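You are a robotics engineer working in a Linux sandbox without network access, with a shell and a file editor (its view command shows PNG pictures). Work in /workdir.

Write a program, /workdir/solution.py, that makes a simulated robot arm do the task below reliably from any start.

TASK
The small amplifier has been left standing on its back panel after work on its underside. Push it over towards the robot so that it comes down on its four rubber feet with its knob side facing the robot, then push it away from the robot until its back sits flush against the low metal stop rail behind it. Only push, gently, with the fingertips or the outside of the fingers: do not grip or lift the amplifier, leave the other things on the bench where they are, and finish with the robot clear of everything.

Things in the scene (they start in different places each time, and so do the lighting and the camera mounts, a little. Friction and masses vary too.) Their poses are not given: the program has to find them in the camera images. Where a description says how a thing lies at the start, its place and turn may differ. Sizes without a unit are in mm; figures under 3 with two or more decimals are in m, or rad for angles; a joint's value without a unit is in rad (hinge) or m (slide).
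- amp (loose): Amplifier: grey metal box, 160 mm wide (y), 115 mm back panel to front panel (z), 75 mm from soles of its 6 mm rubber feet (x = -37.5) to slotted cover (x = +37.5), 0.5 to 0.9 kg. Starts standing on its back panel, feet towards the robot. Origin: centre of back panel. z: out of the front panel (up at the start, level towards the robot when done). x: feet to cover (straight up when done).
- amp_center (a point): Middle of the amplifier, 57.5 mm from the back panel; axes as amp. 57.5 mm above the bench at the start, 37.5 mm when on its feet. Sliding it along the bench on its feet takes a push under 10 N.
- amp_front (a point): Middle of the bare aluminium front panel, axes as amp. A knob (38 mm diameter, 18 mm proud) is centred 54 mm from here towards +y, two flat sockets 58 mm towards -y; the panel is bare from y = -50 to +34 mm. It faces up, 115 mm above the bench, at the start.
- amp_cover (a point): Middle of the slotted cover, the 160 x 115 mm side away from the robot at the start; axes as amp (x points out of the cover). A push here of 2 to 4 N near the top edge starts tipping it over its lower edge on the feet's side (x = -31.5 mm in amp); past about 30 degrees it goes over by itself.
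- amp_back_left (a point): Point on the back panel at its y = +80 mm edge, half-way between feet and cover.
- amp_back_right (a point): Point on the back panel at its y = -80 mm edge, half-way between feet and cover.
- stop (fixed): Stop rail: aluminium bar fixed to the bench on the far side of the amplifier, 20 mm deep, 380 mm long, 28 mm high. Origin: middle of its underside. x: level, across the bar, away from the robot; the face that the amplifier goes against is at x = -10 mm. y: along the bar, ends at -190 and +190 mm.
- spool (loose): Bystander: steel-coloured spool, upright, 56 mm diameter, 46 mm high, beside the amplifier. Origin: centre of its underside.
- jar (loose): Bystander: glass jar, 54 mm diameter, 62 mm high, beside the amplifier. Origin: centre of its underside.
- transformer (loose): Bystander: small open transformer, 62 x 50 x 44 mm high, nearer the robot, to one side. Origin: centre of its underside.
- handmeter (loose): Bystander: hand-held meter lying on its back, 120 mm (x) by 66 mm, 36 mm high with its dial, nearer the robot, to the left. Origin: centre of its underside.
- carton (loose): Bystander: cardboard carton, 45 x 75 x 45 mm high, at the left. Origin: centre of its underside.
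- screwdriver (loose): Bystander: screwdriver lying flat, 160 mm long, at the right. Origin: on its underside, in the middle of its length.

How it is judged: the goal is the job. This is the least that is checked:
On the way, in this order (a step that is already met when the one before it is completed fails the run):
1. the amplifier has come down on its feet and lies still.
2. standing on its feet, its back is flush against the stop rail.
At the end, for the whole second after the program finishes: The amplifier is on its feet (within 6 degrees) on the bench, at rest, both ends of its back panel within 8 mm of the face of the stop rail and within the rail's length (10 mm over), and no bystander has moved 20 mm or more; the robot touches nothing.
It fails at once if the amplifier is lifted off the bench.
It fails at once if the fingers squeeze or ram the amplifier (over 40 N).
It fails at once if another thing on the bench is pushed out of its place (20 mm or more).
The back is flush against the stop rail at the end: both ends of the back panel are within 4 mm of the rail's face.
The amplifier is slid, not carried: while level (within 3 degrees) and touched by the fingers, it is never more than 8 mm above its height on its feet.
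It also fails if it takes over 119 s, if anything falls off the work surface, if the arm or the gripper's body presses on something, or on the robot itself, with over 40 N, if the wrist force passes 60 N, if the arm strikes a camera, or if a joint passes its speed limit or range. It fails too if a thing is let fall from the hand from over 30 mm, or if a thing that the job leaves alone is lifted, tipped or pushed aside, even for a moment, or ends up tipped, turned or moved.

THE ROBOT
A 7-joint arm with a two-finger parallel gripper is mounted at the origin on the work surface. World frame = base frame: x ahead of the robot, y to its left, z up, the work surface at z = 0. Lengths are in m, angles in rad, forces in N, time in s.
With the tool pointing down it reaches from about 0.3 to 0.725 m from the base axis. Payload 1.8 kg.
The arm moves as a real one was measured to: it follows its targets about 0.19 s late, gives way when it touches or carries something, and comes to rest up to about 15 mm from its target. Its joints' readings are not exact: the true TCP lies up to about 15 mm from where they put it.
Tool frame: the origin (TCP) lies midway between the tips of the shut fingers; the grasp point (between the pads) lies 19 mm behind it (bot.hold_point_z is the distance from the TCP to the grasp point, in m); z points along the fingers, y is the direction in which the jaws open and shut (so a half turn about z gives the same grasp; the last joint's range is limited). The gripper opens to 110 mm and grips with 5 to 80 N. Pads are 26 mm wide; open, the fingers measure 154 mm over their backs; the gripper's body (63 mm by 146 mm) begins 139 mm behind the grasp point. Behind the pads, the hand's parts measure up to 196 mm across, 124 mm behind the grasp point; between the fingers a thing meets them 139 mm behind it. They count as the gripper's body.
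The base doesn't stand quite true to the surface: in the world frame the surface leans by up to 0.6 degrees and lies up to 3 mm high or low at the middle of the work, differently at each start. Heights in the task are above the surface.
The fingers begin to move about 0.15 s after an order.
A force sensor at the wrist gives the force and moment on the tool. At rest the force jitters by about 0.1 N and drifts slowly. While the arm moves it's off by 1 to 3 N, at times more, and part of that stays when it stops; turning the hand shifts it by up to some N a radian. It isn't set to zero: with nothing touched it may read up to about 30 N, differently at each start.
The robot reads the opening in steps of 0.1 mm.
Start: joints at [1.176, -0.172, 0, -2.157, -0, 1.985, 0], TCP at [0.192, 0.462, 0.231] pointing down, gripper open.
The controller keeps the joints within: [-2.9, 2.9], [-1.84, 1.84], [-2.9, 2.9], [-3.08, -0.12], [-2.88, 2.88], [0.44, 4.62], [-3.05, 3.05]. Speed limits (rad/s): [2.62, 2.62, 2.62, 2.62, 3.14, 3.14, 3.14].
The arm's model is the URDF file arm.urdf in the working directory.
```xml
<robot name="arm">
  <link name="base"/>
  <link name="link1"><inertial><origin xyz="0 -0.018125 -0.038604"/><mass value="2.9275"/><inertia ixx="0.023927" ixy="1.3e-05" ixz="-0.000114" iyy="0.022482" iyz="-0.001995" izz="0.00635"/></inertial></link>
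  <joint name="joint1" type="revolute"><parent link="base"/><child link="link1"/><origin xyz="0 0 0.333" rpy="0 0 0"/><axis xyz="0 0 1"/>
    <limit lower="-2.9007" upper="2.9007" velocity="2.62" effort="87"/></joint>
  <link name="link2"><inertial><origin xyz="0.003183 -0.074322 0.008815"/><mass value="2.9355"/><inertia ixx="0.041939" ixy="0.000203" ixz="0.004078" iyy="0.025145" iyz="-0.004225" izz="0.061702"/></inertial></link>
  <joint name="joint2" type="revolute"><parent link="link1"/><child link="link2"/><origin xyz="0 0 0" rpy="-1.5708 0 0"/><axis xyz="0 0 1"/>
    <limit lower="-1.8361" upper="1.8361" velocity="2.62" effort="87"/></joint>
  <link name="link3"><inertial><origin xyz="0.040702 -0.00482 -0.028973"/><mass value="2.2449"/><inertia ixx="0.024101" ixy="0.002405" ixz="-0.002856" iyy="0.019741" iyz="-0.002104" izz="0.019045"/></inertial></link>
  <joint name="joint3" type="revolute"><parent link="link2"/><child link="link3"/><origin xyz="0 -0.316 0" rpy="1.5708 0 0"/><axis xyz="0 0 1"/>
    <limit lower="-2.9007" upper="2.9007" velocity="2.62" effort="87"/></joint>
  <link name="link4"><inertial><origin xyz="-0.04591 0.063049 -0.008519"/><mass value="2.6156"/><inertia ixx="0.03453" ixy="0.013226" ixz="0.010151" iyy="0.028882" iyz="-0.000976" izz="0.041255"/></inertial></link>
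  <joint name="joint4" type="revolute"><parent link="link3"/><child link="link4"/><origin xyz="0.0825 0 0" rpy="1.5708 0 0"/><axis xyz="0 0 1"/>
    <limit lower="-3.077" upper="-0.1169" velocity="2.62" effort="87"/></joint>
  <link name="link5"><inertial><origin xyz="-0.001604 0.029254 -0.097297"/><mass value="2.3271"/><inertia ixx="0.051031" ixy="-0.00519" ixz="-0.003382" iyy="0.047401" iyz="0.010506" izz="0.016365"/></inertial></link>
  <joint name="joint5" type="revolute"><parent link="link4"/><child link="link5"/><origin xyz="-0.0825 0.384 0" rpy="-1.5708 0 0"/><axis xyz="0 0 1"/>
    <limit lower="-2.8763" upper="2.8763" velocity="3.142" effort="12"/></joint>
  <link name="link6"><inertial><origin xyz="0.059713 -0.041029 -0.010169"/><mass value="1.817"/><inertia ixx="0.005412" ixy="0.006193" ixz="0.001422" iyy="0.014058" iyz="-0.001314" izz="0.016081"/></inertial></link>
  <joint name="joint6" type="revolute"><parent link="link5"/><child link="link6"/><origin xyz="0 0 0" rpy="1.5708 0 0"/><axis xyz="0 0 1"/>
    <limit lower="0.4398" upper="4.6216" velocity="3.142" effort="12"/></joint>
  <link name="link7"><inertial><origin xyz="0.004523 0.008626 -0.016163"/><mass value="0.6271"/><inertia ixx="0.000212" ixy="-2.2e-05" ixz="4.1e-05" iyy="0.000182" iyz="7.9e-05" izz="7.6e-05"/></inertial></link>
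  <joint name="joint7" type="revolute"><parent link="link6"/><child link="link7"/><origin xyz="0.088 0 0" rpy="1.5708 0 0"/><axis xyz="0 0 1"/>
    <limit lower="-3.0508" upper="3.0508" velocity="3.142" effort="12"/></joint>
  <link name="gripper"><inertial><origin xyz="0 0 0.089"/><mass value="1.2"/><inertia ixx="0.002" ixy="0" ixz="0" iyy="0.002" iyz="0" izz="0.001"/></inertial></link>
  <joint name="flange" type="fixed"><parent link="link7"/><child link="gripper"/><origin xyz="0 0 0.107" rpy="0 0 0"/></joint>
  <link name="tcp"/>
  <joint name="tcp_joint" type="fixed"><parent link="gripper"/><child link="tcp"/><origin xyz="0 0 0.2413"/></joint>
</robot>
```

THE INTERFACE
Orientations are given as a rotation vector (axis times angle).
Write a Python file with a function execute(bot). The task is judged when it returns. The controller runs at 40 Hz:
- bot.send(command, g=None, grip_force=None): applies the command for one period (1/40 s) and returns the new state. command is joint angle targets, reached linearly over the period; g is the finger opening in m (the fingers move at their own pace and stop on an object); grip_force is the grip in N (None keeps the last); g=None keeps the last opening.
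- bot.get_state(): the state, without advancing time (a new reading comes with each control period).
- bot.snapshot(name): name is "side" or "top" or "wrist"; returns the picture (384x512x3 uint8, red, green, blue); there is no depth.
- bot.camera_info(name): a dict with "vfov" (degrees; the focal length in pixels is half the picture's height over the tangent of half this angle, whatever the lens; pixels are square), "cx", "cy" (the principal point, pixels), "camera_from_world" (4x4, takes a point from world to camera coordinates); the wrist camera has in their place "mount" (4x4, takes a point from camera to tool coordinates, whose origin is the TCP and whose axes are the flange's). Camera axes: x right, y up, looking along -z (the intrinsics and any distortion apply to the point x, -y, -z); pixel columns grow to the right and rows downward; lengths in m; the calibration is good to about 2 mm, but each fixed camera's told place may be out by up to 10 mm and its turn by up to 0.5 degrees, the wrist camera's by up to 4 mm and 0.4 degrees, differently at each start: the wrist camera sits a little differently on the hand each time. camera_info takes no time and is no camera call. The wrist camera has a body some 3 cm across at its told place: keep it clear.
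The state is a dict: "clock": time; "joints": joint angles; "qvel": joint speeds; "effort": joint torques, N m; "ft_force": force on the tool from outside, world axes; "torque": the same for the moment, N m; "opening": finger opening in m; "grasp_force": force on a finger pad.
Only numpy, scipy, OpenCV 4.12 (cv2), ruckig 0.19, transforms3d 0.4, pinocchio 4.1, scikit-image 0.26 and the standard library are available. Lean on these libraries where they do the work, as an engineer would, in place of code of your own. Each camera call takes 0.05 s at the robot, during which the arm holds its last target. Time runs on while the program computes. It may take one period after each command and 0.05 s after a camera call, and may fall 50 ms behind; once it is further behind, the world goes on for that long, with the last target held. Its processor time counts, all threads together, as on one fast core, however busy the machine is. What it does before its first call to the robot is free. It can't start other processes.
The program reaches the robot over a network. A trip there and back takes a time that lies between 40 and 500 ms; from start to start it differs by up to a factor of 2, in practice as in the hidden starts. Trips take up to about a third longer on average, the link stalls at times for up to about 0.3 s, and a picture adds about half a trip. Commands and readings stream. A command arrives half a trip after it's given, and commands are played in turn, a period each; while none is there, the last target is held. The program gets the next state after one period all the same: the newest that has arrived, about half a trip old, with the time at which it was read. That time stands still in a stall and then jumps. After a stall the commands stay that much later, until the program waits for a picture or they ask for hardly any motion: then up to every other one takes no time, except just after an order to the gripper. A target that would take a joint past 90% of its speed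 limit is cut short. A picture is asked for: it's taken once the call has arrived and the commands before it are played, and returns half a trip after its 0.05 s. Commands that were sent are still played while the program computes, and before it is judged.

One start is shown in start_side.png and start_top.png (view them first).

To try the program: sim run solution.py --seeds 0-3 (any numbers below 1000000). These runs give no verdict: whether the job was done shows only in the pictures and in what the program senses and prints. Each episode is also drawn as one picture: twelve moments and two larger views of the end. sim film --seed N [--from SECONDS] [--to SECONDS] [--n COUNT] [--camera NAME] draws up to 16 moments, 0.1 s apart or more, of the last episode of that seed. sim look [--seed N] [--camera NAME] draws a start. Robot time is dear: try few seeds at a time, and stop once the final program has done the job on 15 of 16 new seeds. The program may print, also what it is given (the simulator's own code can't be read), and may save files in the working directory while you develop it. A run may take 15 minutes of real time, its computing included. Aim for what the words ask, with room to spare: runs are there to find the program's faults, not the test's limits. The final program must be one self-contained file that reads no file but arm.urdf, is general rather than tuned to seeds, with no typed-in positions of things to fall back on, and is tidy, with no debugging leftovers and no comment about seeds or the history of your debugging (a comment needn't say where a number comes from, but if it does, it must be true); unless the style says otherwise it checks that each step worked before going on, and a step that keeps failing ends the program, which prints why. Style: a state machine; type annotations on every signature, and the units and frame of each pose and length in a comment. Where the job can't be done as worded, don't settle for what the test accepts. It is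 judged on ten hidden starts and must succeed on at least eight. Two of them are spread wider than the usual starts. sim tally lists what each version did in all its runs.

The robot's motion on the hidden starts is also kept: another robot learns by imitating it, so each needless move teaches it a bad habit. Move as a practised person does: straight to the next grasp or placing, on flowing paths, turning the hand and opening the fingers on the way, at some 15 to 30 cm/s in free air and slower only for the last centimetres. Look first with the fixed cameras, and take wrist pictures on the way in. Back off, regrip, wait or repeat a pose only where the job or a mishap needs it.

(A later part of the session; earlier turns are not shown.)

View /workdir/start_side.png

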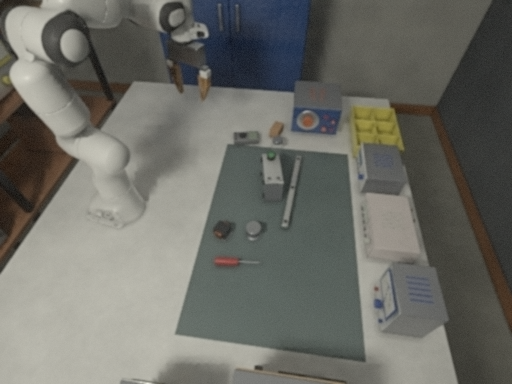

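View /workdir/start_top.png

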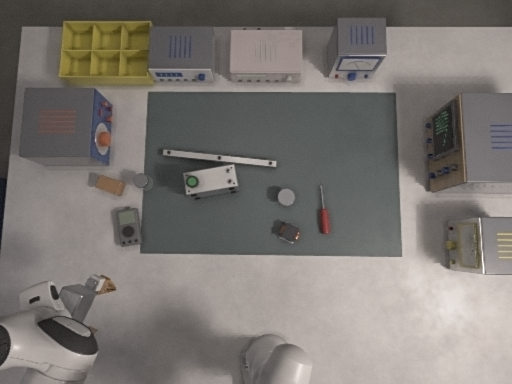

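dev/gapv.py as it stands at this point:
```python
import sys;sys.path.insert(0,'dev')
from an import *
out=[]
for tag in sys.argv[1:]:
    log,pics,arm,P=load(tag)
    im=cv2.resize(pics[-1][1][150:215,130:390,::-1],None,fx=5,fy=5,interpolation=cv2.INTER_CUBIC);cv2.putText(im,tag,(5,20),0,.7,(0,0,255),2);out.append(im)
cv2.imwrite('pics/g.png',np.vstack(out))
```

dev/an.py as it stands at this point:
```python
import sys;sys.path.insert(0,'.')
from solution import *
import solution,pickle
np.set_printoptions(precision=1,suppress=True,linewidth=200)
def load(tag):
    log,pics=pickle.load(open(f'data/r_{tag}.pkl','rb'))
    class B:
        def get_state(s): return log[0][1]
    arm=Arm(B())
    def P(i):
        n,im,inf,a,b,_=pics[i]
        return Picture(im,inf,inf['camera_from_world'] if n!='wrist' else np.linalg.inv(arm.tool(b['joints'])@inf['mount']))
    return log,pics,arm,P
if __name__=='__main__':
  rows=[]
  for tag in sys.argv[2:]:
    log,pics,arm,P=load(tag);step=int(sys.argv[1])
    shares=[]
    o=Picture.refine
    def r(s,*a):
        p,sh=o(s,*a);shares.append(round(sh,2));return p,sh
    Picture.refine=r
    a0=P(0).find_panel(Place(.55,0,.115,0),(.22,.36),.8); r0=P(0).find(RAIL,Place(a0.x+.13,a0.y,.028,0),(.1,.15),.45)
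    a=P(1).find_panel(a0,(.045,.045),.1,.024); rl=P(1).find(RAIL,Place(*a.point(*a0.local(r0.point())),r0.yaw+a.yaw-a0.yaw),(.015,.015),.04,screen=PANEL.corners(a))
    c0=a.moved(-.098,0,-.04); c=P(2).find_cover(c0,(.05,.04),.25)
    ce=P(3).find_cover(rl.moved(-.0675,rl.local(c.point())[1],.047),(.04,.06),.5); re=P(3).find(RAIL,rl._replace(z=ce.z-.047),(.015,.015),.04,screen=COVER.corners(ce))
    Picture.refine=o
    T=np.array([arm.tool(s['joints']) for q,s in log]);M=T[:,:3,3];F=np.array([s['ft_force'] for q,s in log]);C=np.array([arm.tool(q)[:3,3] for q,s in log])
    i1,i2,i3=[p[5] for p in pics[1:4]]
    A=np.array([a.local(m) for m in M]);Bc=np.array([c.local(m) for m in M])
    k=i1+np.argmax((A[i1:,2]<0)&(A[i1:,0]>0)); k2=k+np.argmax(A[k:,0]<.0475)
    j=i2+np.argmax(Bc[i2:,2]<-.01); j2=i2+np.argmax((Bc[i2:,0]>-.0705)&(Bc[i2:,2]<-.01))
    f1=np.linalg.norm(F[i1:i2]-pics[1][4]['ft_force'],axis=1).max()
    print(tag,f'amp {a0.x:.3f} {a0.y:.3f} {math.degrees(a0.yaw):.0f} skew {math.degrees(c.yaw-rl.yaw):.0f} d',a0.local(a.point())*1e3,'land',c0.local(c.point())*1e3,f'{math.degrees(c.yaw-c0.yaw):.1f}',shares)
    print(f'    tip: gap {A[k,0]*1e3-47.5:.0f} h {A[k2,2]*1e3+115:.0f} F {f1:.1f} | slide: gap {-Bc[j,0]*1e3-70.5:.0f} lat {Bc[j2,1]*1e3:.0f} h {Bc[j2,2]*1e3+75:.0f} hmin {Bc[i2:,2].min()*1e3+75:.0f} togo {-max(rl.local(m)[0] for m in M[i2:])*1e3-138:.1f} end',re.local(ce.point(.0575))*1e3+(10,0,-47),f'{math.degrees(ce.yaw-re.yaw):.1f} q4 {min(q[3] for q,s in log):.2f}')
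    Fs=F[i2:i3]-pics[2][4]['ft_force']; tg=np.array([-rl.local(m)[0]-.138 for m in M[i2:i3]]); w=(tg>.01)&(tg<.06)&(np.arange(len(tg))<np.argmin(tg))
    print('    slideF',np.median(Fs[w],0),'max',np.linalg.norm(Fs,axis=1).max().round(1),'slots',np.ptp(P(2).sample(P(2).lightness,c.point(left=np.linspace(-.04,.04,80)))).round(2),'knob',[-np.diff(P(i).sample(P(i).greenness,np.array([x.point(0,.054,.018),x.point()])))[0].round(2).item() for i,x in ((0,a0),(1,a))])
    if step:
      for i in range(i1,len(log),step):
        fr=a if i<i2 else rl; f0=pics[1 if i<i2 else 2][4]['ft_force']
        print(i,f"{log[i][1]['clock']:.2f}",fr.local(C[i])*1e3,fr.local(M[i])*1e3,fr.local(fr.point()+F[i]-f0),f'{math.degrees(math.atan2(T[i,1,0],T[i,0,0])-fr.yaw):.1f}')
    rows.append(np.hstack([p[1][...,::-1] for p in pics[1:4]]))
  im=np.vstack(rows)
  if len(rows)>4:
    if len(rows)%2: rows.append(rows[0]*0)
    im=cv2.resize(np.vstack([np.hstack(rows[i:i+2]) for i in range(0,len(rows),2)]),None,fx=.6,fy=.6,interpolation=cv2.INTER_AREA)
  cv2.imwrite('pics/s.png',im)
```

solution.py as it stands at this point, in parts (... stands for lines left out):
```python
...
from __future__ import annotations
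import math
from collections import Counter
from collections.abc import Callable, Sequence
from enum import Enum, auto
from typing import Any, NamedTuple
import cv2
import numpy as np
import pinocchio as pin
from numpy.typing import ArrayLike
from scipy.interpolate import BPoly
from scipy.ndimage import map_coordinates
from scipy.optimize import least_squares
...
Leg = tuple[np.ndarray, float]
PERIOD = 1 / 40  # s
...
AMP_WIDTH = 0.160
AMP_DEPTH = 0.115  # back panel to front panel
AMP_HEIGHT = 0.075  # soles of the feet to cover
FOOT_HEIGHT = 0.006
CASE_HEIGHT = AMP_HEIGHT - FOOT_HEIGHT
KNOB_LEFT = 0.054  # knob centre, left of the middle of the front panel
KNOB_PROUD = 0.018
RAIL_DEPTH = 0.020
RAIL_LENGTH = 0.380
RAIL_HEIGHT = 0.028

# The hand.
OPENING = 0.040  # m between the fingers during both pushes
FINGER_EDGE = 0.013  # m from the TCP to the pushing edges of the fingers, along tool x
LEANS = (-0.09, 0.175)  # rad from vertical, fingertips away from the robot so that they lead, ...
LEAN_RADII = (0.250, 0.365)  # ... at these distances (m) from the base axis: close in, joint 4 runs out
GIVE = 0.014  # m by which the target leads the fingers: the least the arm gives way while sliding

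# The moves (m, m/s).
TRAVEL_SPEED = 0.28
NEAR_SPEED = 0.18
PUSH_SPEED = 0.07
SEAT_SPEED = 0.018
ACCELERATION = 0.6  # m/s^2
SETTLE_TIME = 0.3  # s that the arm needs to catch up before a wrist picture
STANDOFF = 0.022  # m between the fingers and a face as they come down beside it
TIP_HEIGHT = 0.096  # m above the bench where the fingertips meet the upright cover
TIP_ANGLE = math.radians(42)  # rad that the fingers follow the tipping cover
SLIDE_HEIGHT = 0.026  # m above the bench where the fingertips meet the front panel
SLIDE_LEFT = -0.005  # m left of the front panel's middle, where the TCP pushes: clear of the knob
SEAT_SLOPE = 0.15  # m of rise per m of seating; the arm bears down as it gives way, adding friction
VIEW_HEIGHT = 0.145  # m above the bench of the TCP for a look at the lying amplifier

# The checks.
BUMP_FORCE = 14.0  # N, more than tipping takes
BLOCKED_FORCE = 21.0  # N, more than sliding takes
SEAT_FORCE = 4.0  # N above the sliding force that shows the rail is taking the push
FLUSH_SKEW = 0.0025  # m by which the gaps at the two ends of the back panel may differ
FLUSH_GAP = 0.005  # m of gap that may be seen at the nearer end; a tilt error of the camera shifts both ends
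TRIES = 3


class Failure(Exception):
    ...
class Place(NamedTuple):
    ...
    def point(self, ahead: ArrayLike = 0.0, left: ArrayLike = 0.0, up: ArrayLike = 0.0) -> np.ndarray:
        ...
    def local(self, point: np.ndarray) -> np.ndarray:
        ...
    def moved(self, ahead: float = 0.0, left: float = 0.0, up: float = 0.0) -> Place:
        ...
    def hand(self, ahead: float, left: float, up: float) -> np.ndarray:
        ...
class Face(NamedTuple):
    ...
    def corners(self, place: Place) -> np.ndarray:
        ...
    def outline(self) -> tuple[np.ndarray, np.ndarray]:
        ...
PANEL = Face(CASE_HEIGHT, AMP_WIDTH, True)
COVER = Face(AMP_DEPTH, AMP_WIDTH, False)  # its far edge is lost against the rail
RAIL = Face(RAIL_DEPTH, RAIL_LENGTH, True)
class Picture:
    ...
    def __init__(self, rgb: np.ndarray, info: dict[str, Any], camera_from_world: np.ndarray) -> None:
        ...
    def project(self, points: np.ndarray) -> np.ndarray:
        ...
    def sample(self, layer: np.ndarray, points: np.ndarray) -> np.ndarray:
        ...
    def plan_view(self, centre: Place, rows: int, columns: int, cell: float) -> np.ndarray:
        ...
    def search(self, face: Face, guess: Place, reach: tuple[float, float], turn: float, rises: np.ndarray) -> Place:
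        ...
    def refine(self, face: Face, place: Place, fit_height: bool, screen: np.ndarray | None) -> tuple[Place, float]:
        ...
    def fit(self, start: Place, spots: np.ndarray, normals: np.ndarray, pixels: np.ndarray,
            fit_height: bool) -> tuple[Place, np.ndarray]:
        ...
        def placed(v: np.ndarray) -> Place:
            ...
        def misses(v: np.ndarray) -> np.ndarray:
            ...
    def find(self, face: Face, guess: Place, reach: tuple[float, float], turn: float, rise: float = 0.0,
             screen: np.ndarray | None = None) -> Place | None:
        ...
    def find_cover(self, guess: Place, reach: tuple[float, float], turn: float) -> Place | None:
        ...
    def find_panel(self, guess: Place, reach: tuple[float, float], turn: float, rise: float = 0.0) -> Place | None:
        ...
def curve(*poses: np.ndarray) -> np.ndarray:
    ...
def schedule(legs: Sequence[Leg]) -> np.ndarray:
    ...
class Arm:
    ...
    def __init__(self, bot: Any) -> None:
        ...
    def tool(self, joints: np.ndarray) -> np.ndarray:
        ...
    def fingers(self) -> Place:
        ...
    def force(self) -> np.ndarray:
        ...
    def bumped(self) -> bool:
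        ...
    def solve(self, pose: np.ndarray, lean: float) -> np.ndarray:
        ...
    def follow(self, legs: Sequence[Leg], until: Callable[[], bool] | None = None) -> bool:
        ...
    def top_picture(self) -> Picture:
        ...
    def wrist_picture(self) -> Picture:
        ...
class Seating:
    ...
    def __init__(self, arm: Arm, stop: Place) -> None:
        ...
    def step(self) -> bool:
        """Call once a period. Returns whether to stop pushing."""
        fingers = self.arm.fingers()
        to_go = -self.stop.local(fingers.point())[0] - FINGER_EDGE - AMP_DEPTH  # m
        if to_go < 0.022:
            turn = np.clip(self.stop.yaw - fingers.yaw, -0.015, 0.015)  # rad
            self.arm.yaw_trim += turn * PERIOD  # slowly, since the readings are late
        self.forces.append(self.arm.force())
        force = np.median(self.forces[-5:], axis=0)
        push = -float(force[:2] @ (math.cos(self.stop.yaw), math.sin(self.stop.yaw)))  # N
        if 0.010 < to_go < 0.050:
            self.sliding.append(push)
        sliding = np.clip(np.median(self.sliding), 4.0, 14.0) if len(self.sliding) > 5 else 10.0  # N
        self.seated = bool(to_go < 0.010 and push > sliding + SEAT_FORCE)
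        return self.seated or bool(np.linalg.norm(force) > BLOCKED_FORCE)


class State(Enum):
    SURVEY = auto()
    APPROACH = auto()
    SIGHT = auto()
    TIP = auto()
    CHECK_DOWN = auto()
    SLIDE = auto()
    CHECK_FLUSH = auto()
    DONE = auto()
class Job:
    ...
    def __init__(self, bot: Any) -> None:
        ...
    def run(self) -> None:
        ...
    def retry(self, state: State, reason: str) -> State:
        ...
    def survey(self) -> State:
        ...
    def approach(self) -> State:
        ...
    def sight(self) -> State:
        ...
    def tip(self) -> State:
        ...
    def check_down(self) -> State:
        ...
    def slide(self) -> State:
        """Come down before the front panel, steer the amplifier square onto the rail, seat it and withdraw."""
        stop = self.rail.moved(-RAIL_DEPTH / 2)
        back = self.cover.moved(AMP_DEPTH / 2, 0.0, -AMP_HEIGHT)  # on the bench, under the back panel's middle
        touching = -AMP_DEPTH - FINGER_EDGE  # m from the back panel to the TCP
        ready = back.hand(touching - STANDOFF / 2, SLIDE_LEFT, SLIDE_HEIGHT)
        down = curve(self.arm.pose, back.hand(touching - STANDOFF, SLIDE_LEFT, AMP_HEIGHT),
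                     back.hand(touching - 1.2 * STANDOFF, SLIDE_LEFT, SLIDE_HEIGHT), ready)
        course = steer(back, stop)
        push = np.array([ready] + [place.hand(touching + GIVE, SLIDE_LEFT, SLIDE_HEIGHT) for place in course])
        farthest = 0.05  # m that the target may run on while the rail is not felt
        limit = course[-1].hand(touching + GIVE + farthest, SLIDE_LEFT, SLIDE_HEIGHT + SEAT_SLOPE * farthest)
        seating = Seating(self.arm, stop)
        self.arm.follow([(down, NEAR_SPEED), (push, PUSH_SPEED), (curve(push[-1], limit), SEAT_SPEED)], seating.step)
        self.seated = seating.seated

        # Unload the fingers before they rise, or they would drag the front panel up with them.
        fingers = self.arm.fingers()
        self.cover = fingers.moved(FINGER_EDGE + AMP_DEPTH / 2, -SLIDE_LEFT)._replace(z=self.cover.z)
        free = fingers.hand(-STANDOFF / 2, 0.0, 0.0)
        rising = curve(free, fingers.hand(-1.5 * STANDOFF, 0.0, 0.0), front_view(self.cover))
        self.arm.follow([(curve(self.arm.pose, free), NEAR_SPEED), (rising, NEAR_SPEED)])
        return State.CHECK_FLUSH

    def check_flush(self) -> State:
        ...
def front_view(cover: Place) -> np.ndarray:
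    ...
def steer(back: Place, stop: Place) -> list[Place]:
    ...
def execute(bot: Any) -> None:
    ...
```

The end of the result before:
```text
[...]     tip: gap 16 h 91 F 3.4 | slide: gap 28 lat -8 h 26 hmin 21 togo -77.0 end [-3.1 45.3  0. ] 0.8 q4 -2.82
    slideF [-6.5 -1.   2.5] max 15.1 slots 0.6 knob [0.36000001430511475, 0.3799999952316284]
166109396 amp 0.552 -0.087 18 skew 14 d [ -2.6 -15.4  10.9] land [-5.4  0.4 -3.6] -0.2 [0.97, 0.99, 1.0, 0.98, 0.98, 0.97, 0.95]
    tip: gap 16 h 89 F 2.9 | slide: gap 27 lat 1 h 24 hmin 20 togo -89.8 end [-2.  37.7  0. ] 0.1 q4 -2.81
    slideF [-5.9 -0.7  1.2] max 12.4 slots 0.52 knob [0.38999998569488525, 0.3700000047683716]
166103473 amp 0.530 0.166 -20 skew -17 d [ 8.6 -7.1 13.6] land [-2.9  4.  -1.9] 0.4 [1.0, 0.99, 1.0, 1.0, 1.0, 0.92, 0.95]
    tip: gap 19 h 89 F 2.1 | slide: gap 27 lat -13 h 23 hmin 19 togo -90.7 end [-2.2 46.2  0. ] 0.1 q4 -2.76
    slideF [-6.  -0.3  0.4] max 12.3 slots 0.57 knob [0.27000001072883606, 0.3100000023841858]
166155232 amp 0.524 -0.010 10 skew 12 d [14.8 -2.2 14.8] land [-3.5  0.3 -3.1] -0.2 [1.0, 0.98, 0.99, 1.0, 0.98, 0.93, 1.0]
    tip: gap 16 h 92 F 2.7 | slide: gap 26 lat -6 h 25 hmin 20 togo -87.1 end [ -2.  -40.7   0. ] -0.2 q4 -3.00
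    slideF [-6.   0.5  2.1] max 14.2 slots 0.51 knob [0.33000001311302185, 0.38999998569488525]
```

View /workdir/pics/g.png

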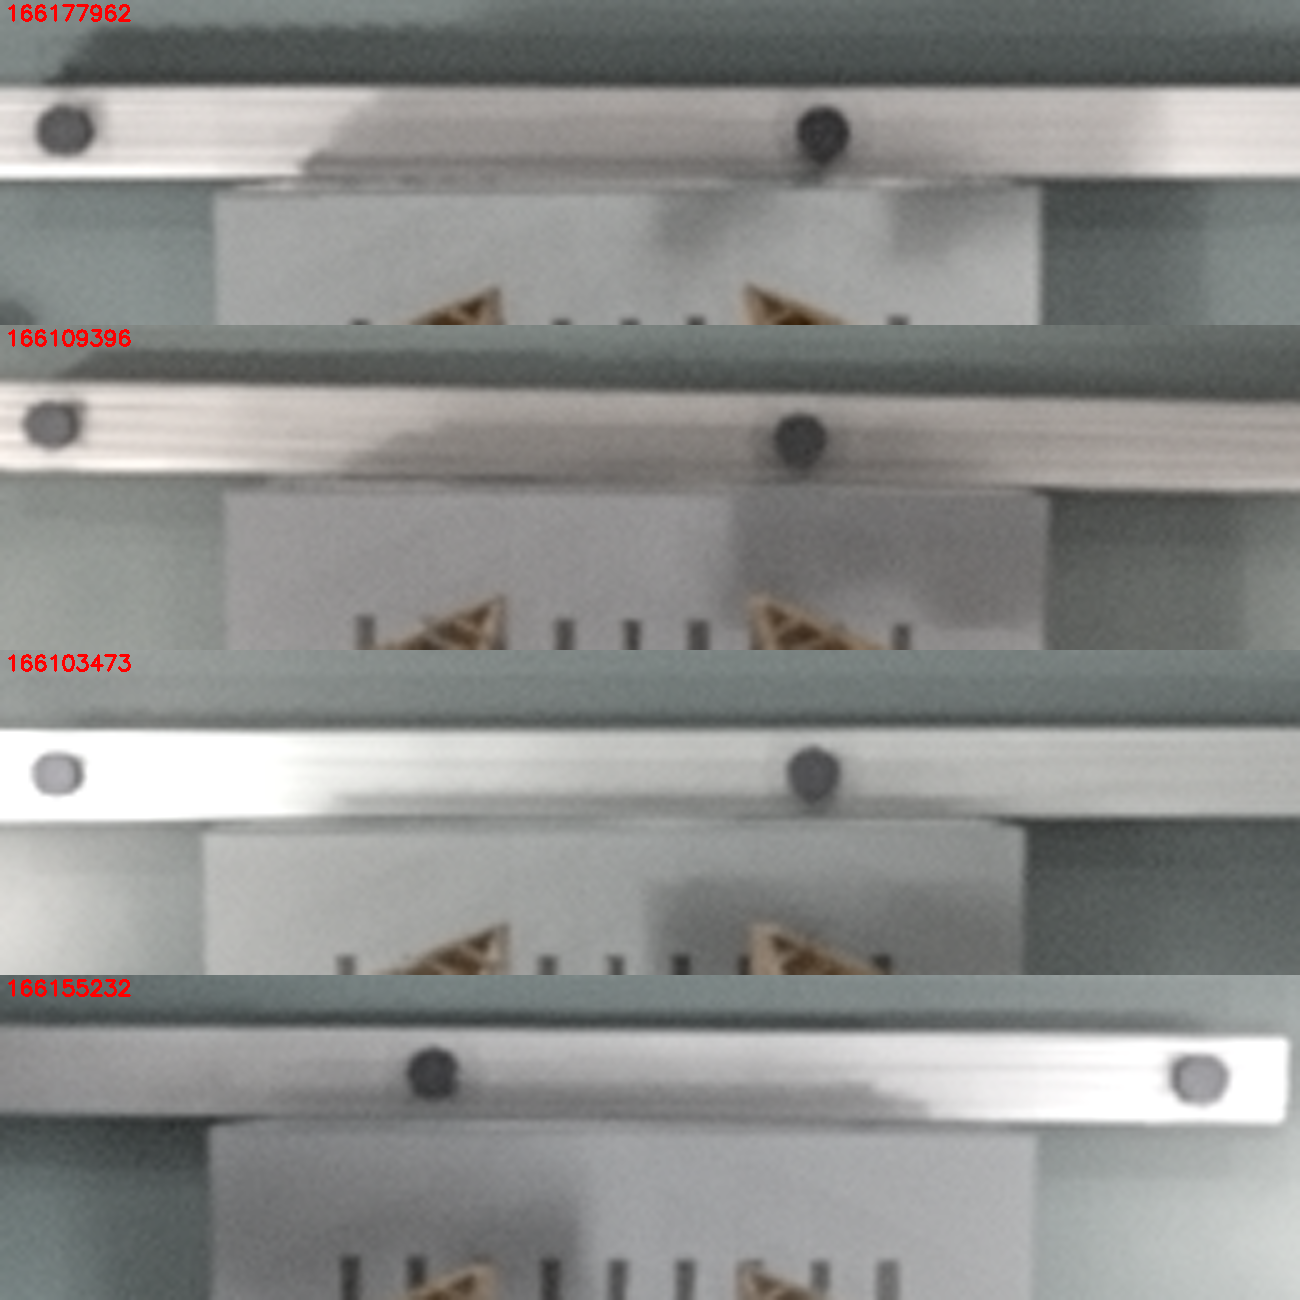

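```bash
cd /workdir; python dev/an.py 8 166177962 | awk '$1>370 && $1<560'; echo;  python dev/an.py 8 166103473 | awk '$1>330 && $1<520'
```

```text
373 11.40 [-196.8   26.    -5.5] [-251.2    8.    -5.8] [ 0.2 -0.3 -0.7] 8.0
381 11.59 [-183.4   29.3   -5.5] [-242.7    9.5   -7. ] [-8.8 -1.9  5.8] 7.4
389 11.78 [-169.9   32.4   -5.5] [-233.2   13.5   -7. ] [-6.8 -2.5  3.7] 6.1
397 11.99 [-156.4   35.1   -5.5] [-219.2   18.7   -6.9] [-6.8 -2.1  3.3] 4.7
405 12.20 [-142.5   35.7   -5.5] [-205.4   23.    -6.7] [-6.6 -2.1  3.6] 3.3
413 12.40 [-128.6   35.7   -5.5] [-192.2   26.7   -6.6] [-7.1 -1.7  2.4] 2.1
421 12.59 [-121.5   35.7   -5.1] [-179.6   29.7   -6.4] [-6.4 -1.3  2.3] 0.9
429 12.80 [-118.    35.7   -4.6] [-165.6   31.8   -6.4] [-6.4 -1.4  2.5] 0.4
437 13.00 [-114.4   35.7   -4. ] [-152.2   33.2   -6.3] [-5.9 -2.1  3. ] 0.4
445 13.20 [-110.8   35.7   -3.5] [-142.9   34.2   -6.2] [-6.6 -1.9  3.8] 0.4
453 13.40 [-107.3   35.7   -3. ] [-139.1   34.5   -6.2] [-7.1 -2.   3.2] 0.4
461 13.59 [-103.7   35.7   -2.4] [-138.7   34.4   -6.1] [-8.8 -1.5  4.1] 0.4
469 13.80 [-100.2   35.7   -1.9] [-138.6   34.3   -6. ] [-9.8 -1.3  4. ] 0.4
477 14.00 [-98.   35.7  -1.6] [-138.5   34.2   -5.9] [-11.2  -0.4   4.7] 0.4
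485 14.20 [-105.3   35.5   -2.2] [-138.4   34.1   -5.8] [-12.3  -0.6   4.9] 0.4
493 14.40 [-133.8   34.7   -4.6] [-138.4   34.1   -5.7] [-13.4  -0.9   5.3] 0.3
501 14.60 [-160.4   34.1    9.1] [-138.4   34.    -5.7] [-13.7  -0.7   5.7] 0.3
509 14.79 [-164.1   34.1   44.7] [-138.8   34.    -6. ] [-10.2  -0.9   6.4] 0.3
517 15.00 [-163.1   34.1   80.6] [-140.4   34.3   -8.6] [ 0.6 -1.2 -0.6] 0.3
525 15.20 [-161.1   34.1  107.3] [-153.8   33.    -5.5] [-0.6 -1.5 -2.2] 0.4
533 15.40 [-160.6   34.1  113.5] [-155.1   33.    29.2] [ 0.5 -1.2 -0. ] 0.4
541 15.60 [-160.6   34.1  113.5] [-158.    32.2   70.5] [ 0.4 -1.5  0.4] 0.3
549 16.57 [-160.5   34.1  113.5] [-159.1   31.2  110.2] [ 0.1 -0.8 -0.1] 0.2
557 16.77 [-155.3   34.6  112.2] [-159.1   31.2  110.2] [-0.  -1.  -0.1] 0.2

333 9.98 [-249.6   76.7   -3.9] [-299.6   90.9    4.6] [-1.   0.3 -0.8] -16.3
341 10.18 [-237.9   69.9   -3.9] [-281.9   82.6   -6.9] [ 0.1  0.4 -1.2] -17.1
349 10.38 [-225.9   63.4   -3.9] [-270.3   76.9   -6.8] [-3.9  1.1 -0.6] -15.6
357 10.58 [-213.8   57.4   -3.9] [-259.3   69.4   -6.8] [-3.9  1.  -0.3] -13.4
365 10.78 [-201.5   51.8   -3.9] [-247.6   62.1   -6.8] [-4.4  1.1 -1. ] -11.3
373 10.98 [-188.9   46.5   -3.9] [-236.4   55.7   -6.8] [-4.8  0.9 -0.3] -9.4
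381 11.18 [-176.3   41.8   -3.9] [-225.    50.    -6.7] [-4.8  0.5 -0.5] -7.4
389 11.38 [-163.4   37.5   -3.9] [-213.5   44.5   -6.7] [-4.8  0.4  0.1] -5.4
397 11.58 [-149.7   36.2   -3.9] [-201.8   39.6   -6.7] [-5.4  0.7  0.4] -3.4
405 11.78 [-135.7   36.2   -3.9] [-189.7   35.1   -6.6] [-6.1  0.3  0.7] -1.4
413 11.98 [-123.9   36.2   -3.8] [-176.6   32.2   -6.6] [-5.9 -0.9 -0. ] -0.3
421 12.18 [-119.8   36.2   -3.3] [-162.2   32.2   -6.7] [-5.7 -0.7  1.3] -0.1
429 12.38 [-116.3   36.2   -2.8] [-147.7   33.    -6.8] [-6.  -1.   1.3] -0.1
437 12.57 [-113.1   36.2   -2.3] [-141.9   33.2   -7. ] [-10.3  -0.5   4.5] -0.0
445 12.78 [-116.7   35.9   -2.7] [-141.9   33.1   -6.9] [-10.   -0.6   3. ] 0.0
453 12.98 [-140.2   34.2   -5.5] [-141.8   33.    -6.8] [-11.4  -0.2   4.1] 0.1
461 13.18 [-164.4   33.3   10.6] [-141.8   33.    -6.9] [-11.   -0.3   4.1] 0.1
469 13.38 [-167.5   33.3   46.3] [-143.3   32.9   -8.2] [-0.7 -0.4  0.7] 0.1
477 13.58 [-166.3   33.3   82.2] [-154.9   31.3   -7.9] [-2.1 -0.9 -2.4] 0.2
485 13.78 [-164.4   33.3  108.9] [-157.9   32.4   20.6] [-0.6 -0.1 -0.2] 0.5
493 13.98 [-163.9   33.2  115. ] [-160.1   30.5   63.7] [-1.8 -0.7  0.5] -0.2
501 14.18 [-163.9   33.2  115.1] [-160.    29.2   97.3] [-1.4 -0.4  1.1] -0.6
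509 14.84 [-163.9   33.3  115.1] [-160.6   28.4  111.8] [-1.1 -0.5 -0.6] -0.6
517 15.04 [-158.7   33.8  113.8] [-160.6   28.4  111.8] [-1.  -0.3 -0.7] -0.6
```

```bash
cd /workdir; cat > dev/ed3.py <<'E'
s=open('solution.py').read()
def rep(a,b,n=1):
    global s
    assert s.count(a)==n,(a,s.count(a)); s=s.replace(a,b)
rep("GIVE = 0.014  # m by which the target leads the fingers: the least the arm gives way while sliding","GIVE = 0.012  # m, away from the base axis, by which the target leads the fingers, as the arm gives way")
rep("SEAT_SLOPE = 0.15","SEAT_SLOPE = 0.25")
rep("SEAT_FORCE = 4.0","SEAT_FORCE = 6.0")
rep("BLOCKED_FORCE = 21.0  # N, more than sliding takes","BLOCKED_FORCE = 22.0  # N, more than sliding and seating take")
rep("SEAT_SPEED = 0.018","SEAT_SPEED = 0.02")
rep("turn * PERIOD  # slowly, since the readings are late","turn * PERIOD / TRIM_TIME")
rep("STANDOFF =","TRIM_TIME = 0.7  # s over which a heading error is taken out; no quicker than the readings arrive\nSTANDOFF =")
rep('''        course = steer(back, stop)
        push = np.array([ready] + [place.hand(touching + GIVE, SLIDE_LEFT, SLIDE_HEIGHT) for place in course])
        farthest = 0.05  # m that the target may run on while the rail is not felt
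        limit = course[-1].hand(touching + GIVE + farthest, SLIDE_LEFT, SLIDE_HEIGHT + SEAT_SLOPE * farthest)
        seating = Seating(self.arm, stop)
        self.arm.follow([(down, NEAR_SPEED), (push, PUSH_SPEED), (curve(push[-1], limit), SEAT_SPEED)], seating.step)
''','''        push = np.array([place.hand(touching, SLIDE_LEFT, SLIDE_HEIGHT) for place in steer(back, stop)])
        push[:, :2] *= 1 + GIVE / np.linalg.norm(push[:, :2], axis=1, keepdims=True)
        seat = curve(push[-1], Place(*push[-1]).hand(SEAT_TRAVEL, 0.0, SEAT_SLOPE * SEAT_TRAVEL))
        seating = Seating(self.arm, stop)
        legs = [(down, NEAR_SPEED), (curve(ready, push[0]), PUSH_SPEED), (push, PUSH_SPEED), (seat, SEAT_SPEED)]
        self.arm.follow(legs, until=seating.step)
''')
rep("SEAT_SLOPE =","SEAT_TRAVEL = 0.060  # m that the target may run on past the rail while the rail is not felt\nSEAT_SLOPE =")
open('solution.py','w').write(s)
s=open('dev/an.py').read()
rep("for m in M[i2:])*1e3-138","for m in M[i2:i3])*1e3-138")
rep("[0].round(2).item()","[0].astype(float).round(2).item()")
open('dev/an.py','w').write(s)
E
python dev/ed3.py
cat solution.py dev/gap.py dev/rec.py > dev/trial.py; sim run dev/trial.py --seeds 0,9,20,25,11 | tee dev/out.txt | grep -v drawn; T=$(grep rec dev/out.txt | awk '{print $2}'); python dev/an.py 0 $T; python dev/gapv.py $T
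```

View /workdir/pics/g.png

View /workdir/pics/s.png

```text
seed 0: ran (20.95 s, 0.26 s of it while the program computed)
  peaks (forces smoothed over 0.04 s; joint_speed as a share of its limit): {'wrist_N': 17.21, 'joint_speed': 0.25}
  printed:
    Done: on its feet, pressed to the rail and square to it within 1.0 mm
    rec 167508002
seed 9: ran (19.49 s, 0.41 s of it while the program computed)
  peaks (forces smoothed over 0.04 s; joint_speed as a share of its limit): {'wrist_N': 15.44, 'joint_speed': 0.29}
  printed:
    Done: on its feet, pressed to the rail and square to it within 1.2 mm
    rec 167489875
seed 20: ran (20.92 s, 0.41 s of it while the program computed)
  peaks (forces smoothed over 0.04 s; joint_speed as a share of its limit): {'wrist_N': 18.04, 'joint_speed': 0.26}
  printed:
    Done: on its feet, pressed to the rail and square to it within 1.4 mm
    rec 167504532
seed 25: ran (20.15 s, 0.51 s of it while the program computed)
  peaks (forces smoothed over 0.04 s; joint_speed as a share of its limit): {'wrist_N': 14.87, 'joint_speed': 0.32}
  printed:
    Done: on its feet, pressed to the rail and square to it within 0.7 mm
    rec 167502364
seed 11: ran (19.78 s, 0.09 s of it while the program computed)
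  peaks (forces smoothed over 0.04 s; joint_speed as a share of its limit): {'wrist_N': 18.09, 'joint_speed': 0.24}
  printed:
    Done: on its feet, pressed to the rail and square to it within 1.1 mm
    rec 167722791
5 run
167508002 amp 0.612 0.007 1 skew 8 d [ 3.5 -7.9 15.2] land [-1.2  2.9 -3.5] 0.1 [0.99, 0.98, 0.93, 0.98, 0.97, 0.97, 0.86]
    tip: gap 16 h 91 F 3.4 | slide: gap 28 lat -9 h 27 hmin 22 togo -0.3 end [-2.5 44.5  0. ] 0.3 q4 -2.82
    slideF [-6.9 -1.3  3.1] max 17.6 slots 0.6 knob [0.36, 0.38]
167489875 amp 0.552 -0.087 18 skew 14 d [ -2.5 -15.4  11. ] land [-5.5  0.4 -3.8] -0.2 [0.97, 0.99, 1.0, 0.98, 0.98, 0.93, 0.95]
    tip: gap 16 h 89 F 2.7 | slide: gap 27 lat -8 h 26 hmin 22 togo 1.6 end [-1.4 42.8  0. ] -0.4 q4 -2.81
    slideF [-6.6 -1.1  2.6] max 16.4 slots 0.5 knob [0.39, 0.37]
167504532 amp 0.553 0.024 17 skew 16 d [11.5 -2.2 15.7] land [-0.2 -0.5 -7.9] -0.1 [0.97, 0.95, 0.86, 0.97, 0.95, 0.87, 0.86]
    tip: gap 16 h 89 F 3.6 | slide: gap 28 lat -9 h 27 hmin 22 togo -0.3 end [ -3.  -31.4   0. ] -0.5 q4 -2.92
    slideF [-6.6 -2.1  4.1] max 16.6 slots 0.74 knob [0.35, 0.38]
167502364 amp 0.499 -0.164 9 skew 10 d [ 12.6 -10.8  12. ] land [-6.9  1.3 -4.4] -0.4 [1.0, 0.96, 0.93, 0.88, 0.98, 0.92, 0.82]
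    tip: gap 17 h 92 F 2.5 | slide: gap 27 lat -8 h 27 hmin 22 togo -2.7 end [ -1.3 -20.1   0. ] -0.2 q4 -2.90
    slideF [-5.3  0.1  2.4] max 15.3 slots 0.62 knob [0.27, 0.39]
167722791 amp 0.516 0.091 -19 skew -13 d [20.9  4.2  7.2] land [-2.5  3.3 -4. ] 0.3 [1.0, 0.99, 0.94, 0.76, 0.98, 0.93, 0.63]
    tip: gap 18 h 90 F 2.8 | slide: gap 28 lat -2 h 26 hmin 23 togo 0.2 end [-3.3 43.4  0. ] -0.4 q4 -2.89
    slideF [-7.5  0.2  5.2] max 18.2 slots 0.67 knob [0.37, 0.42]
```

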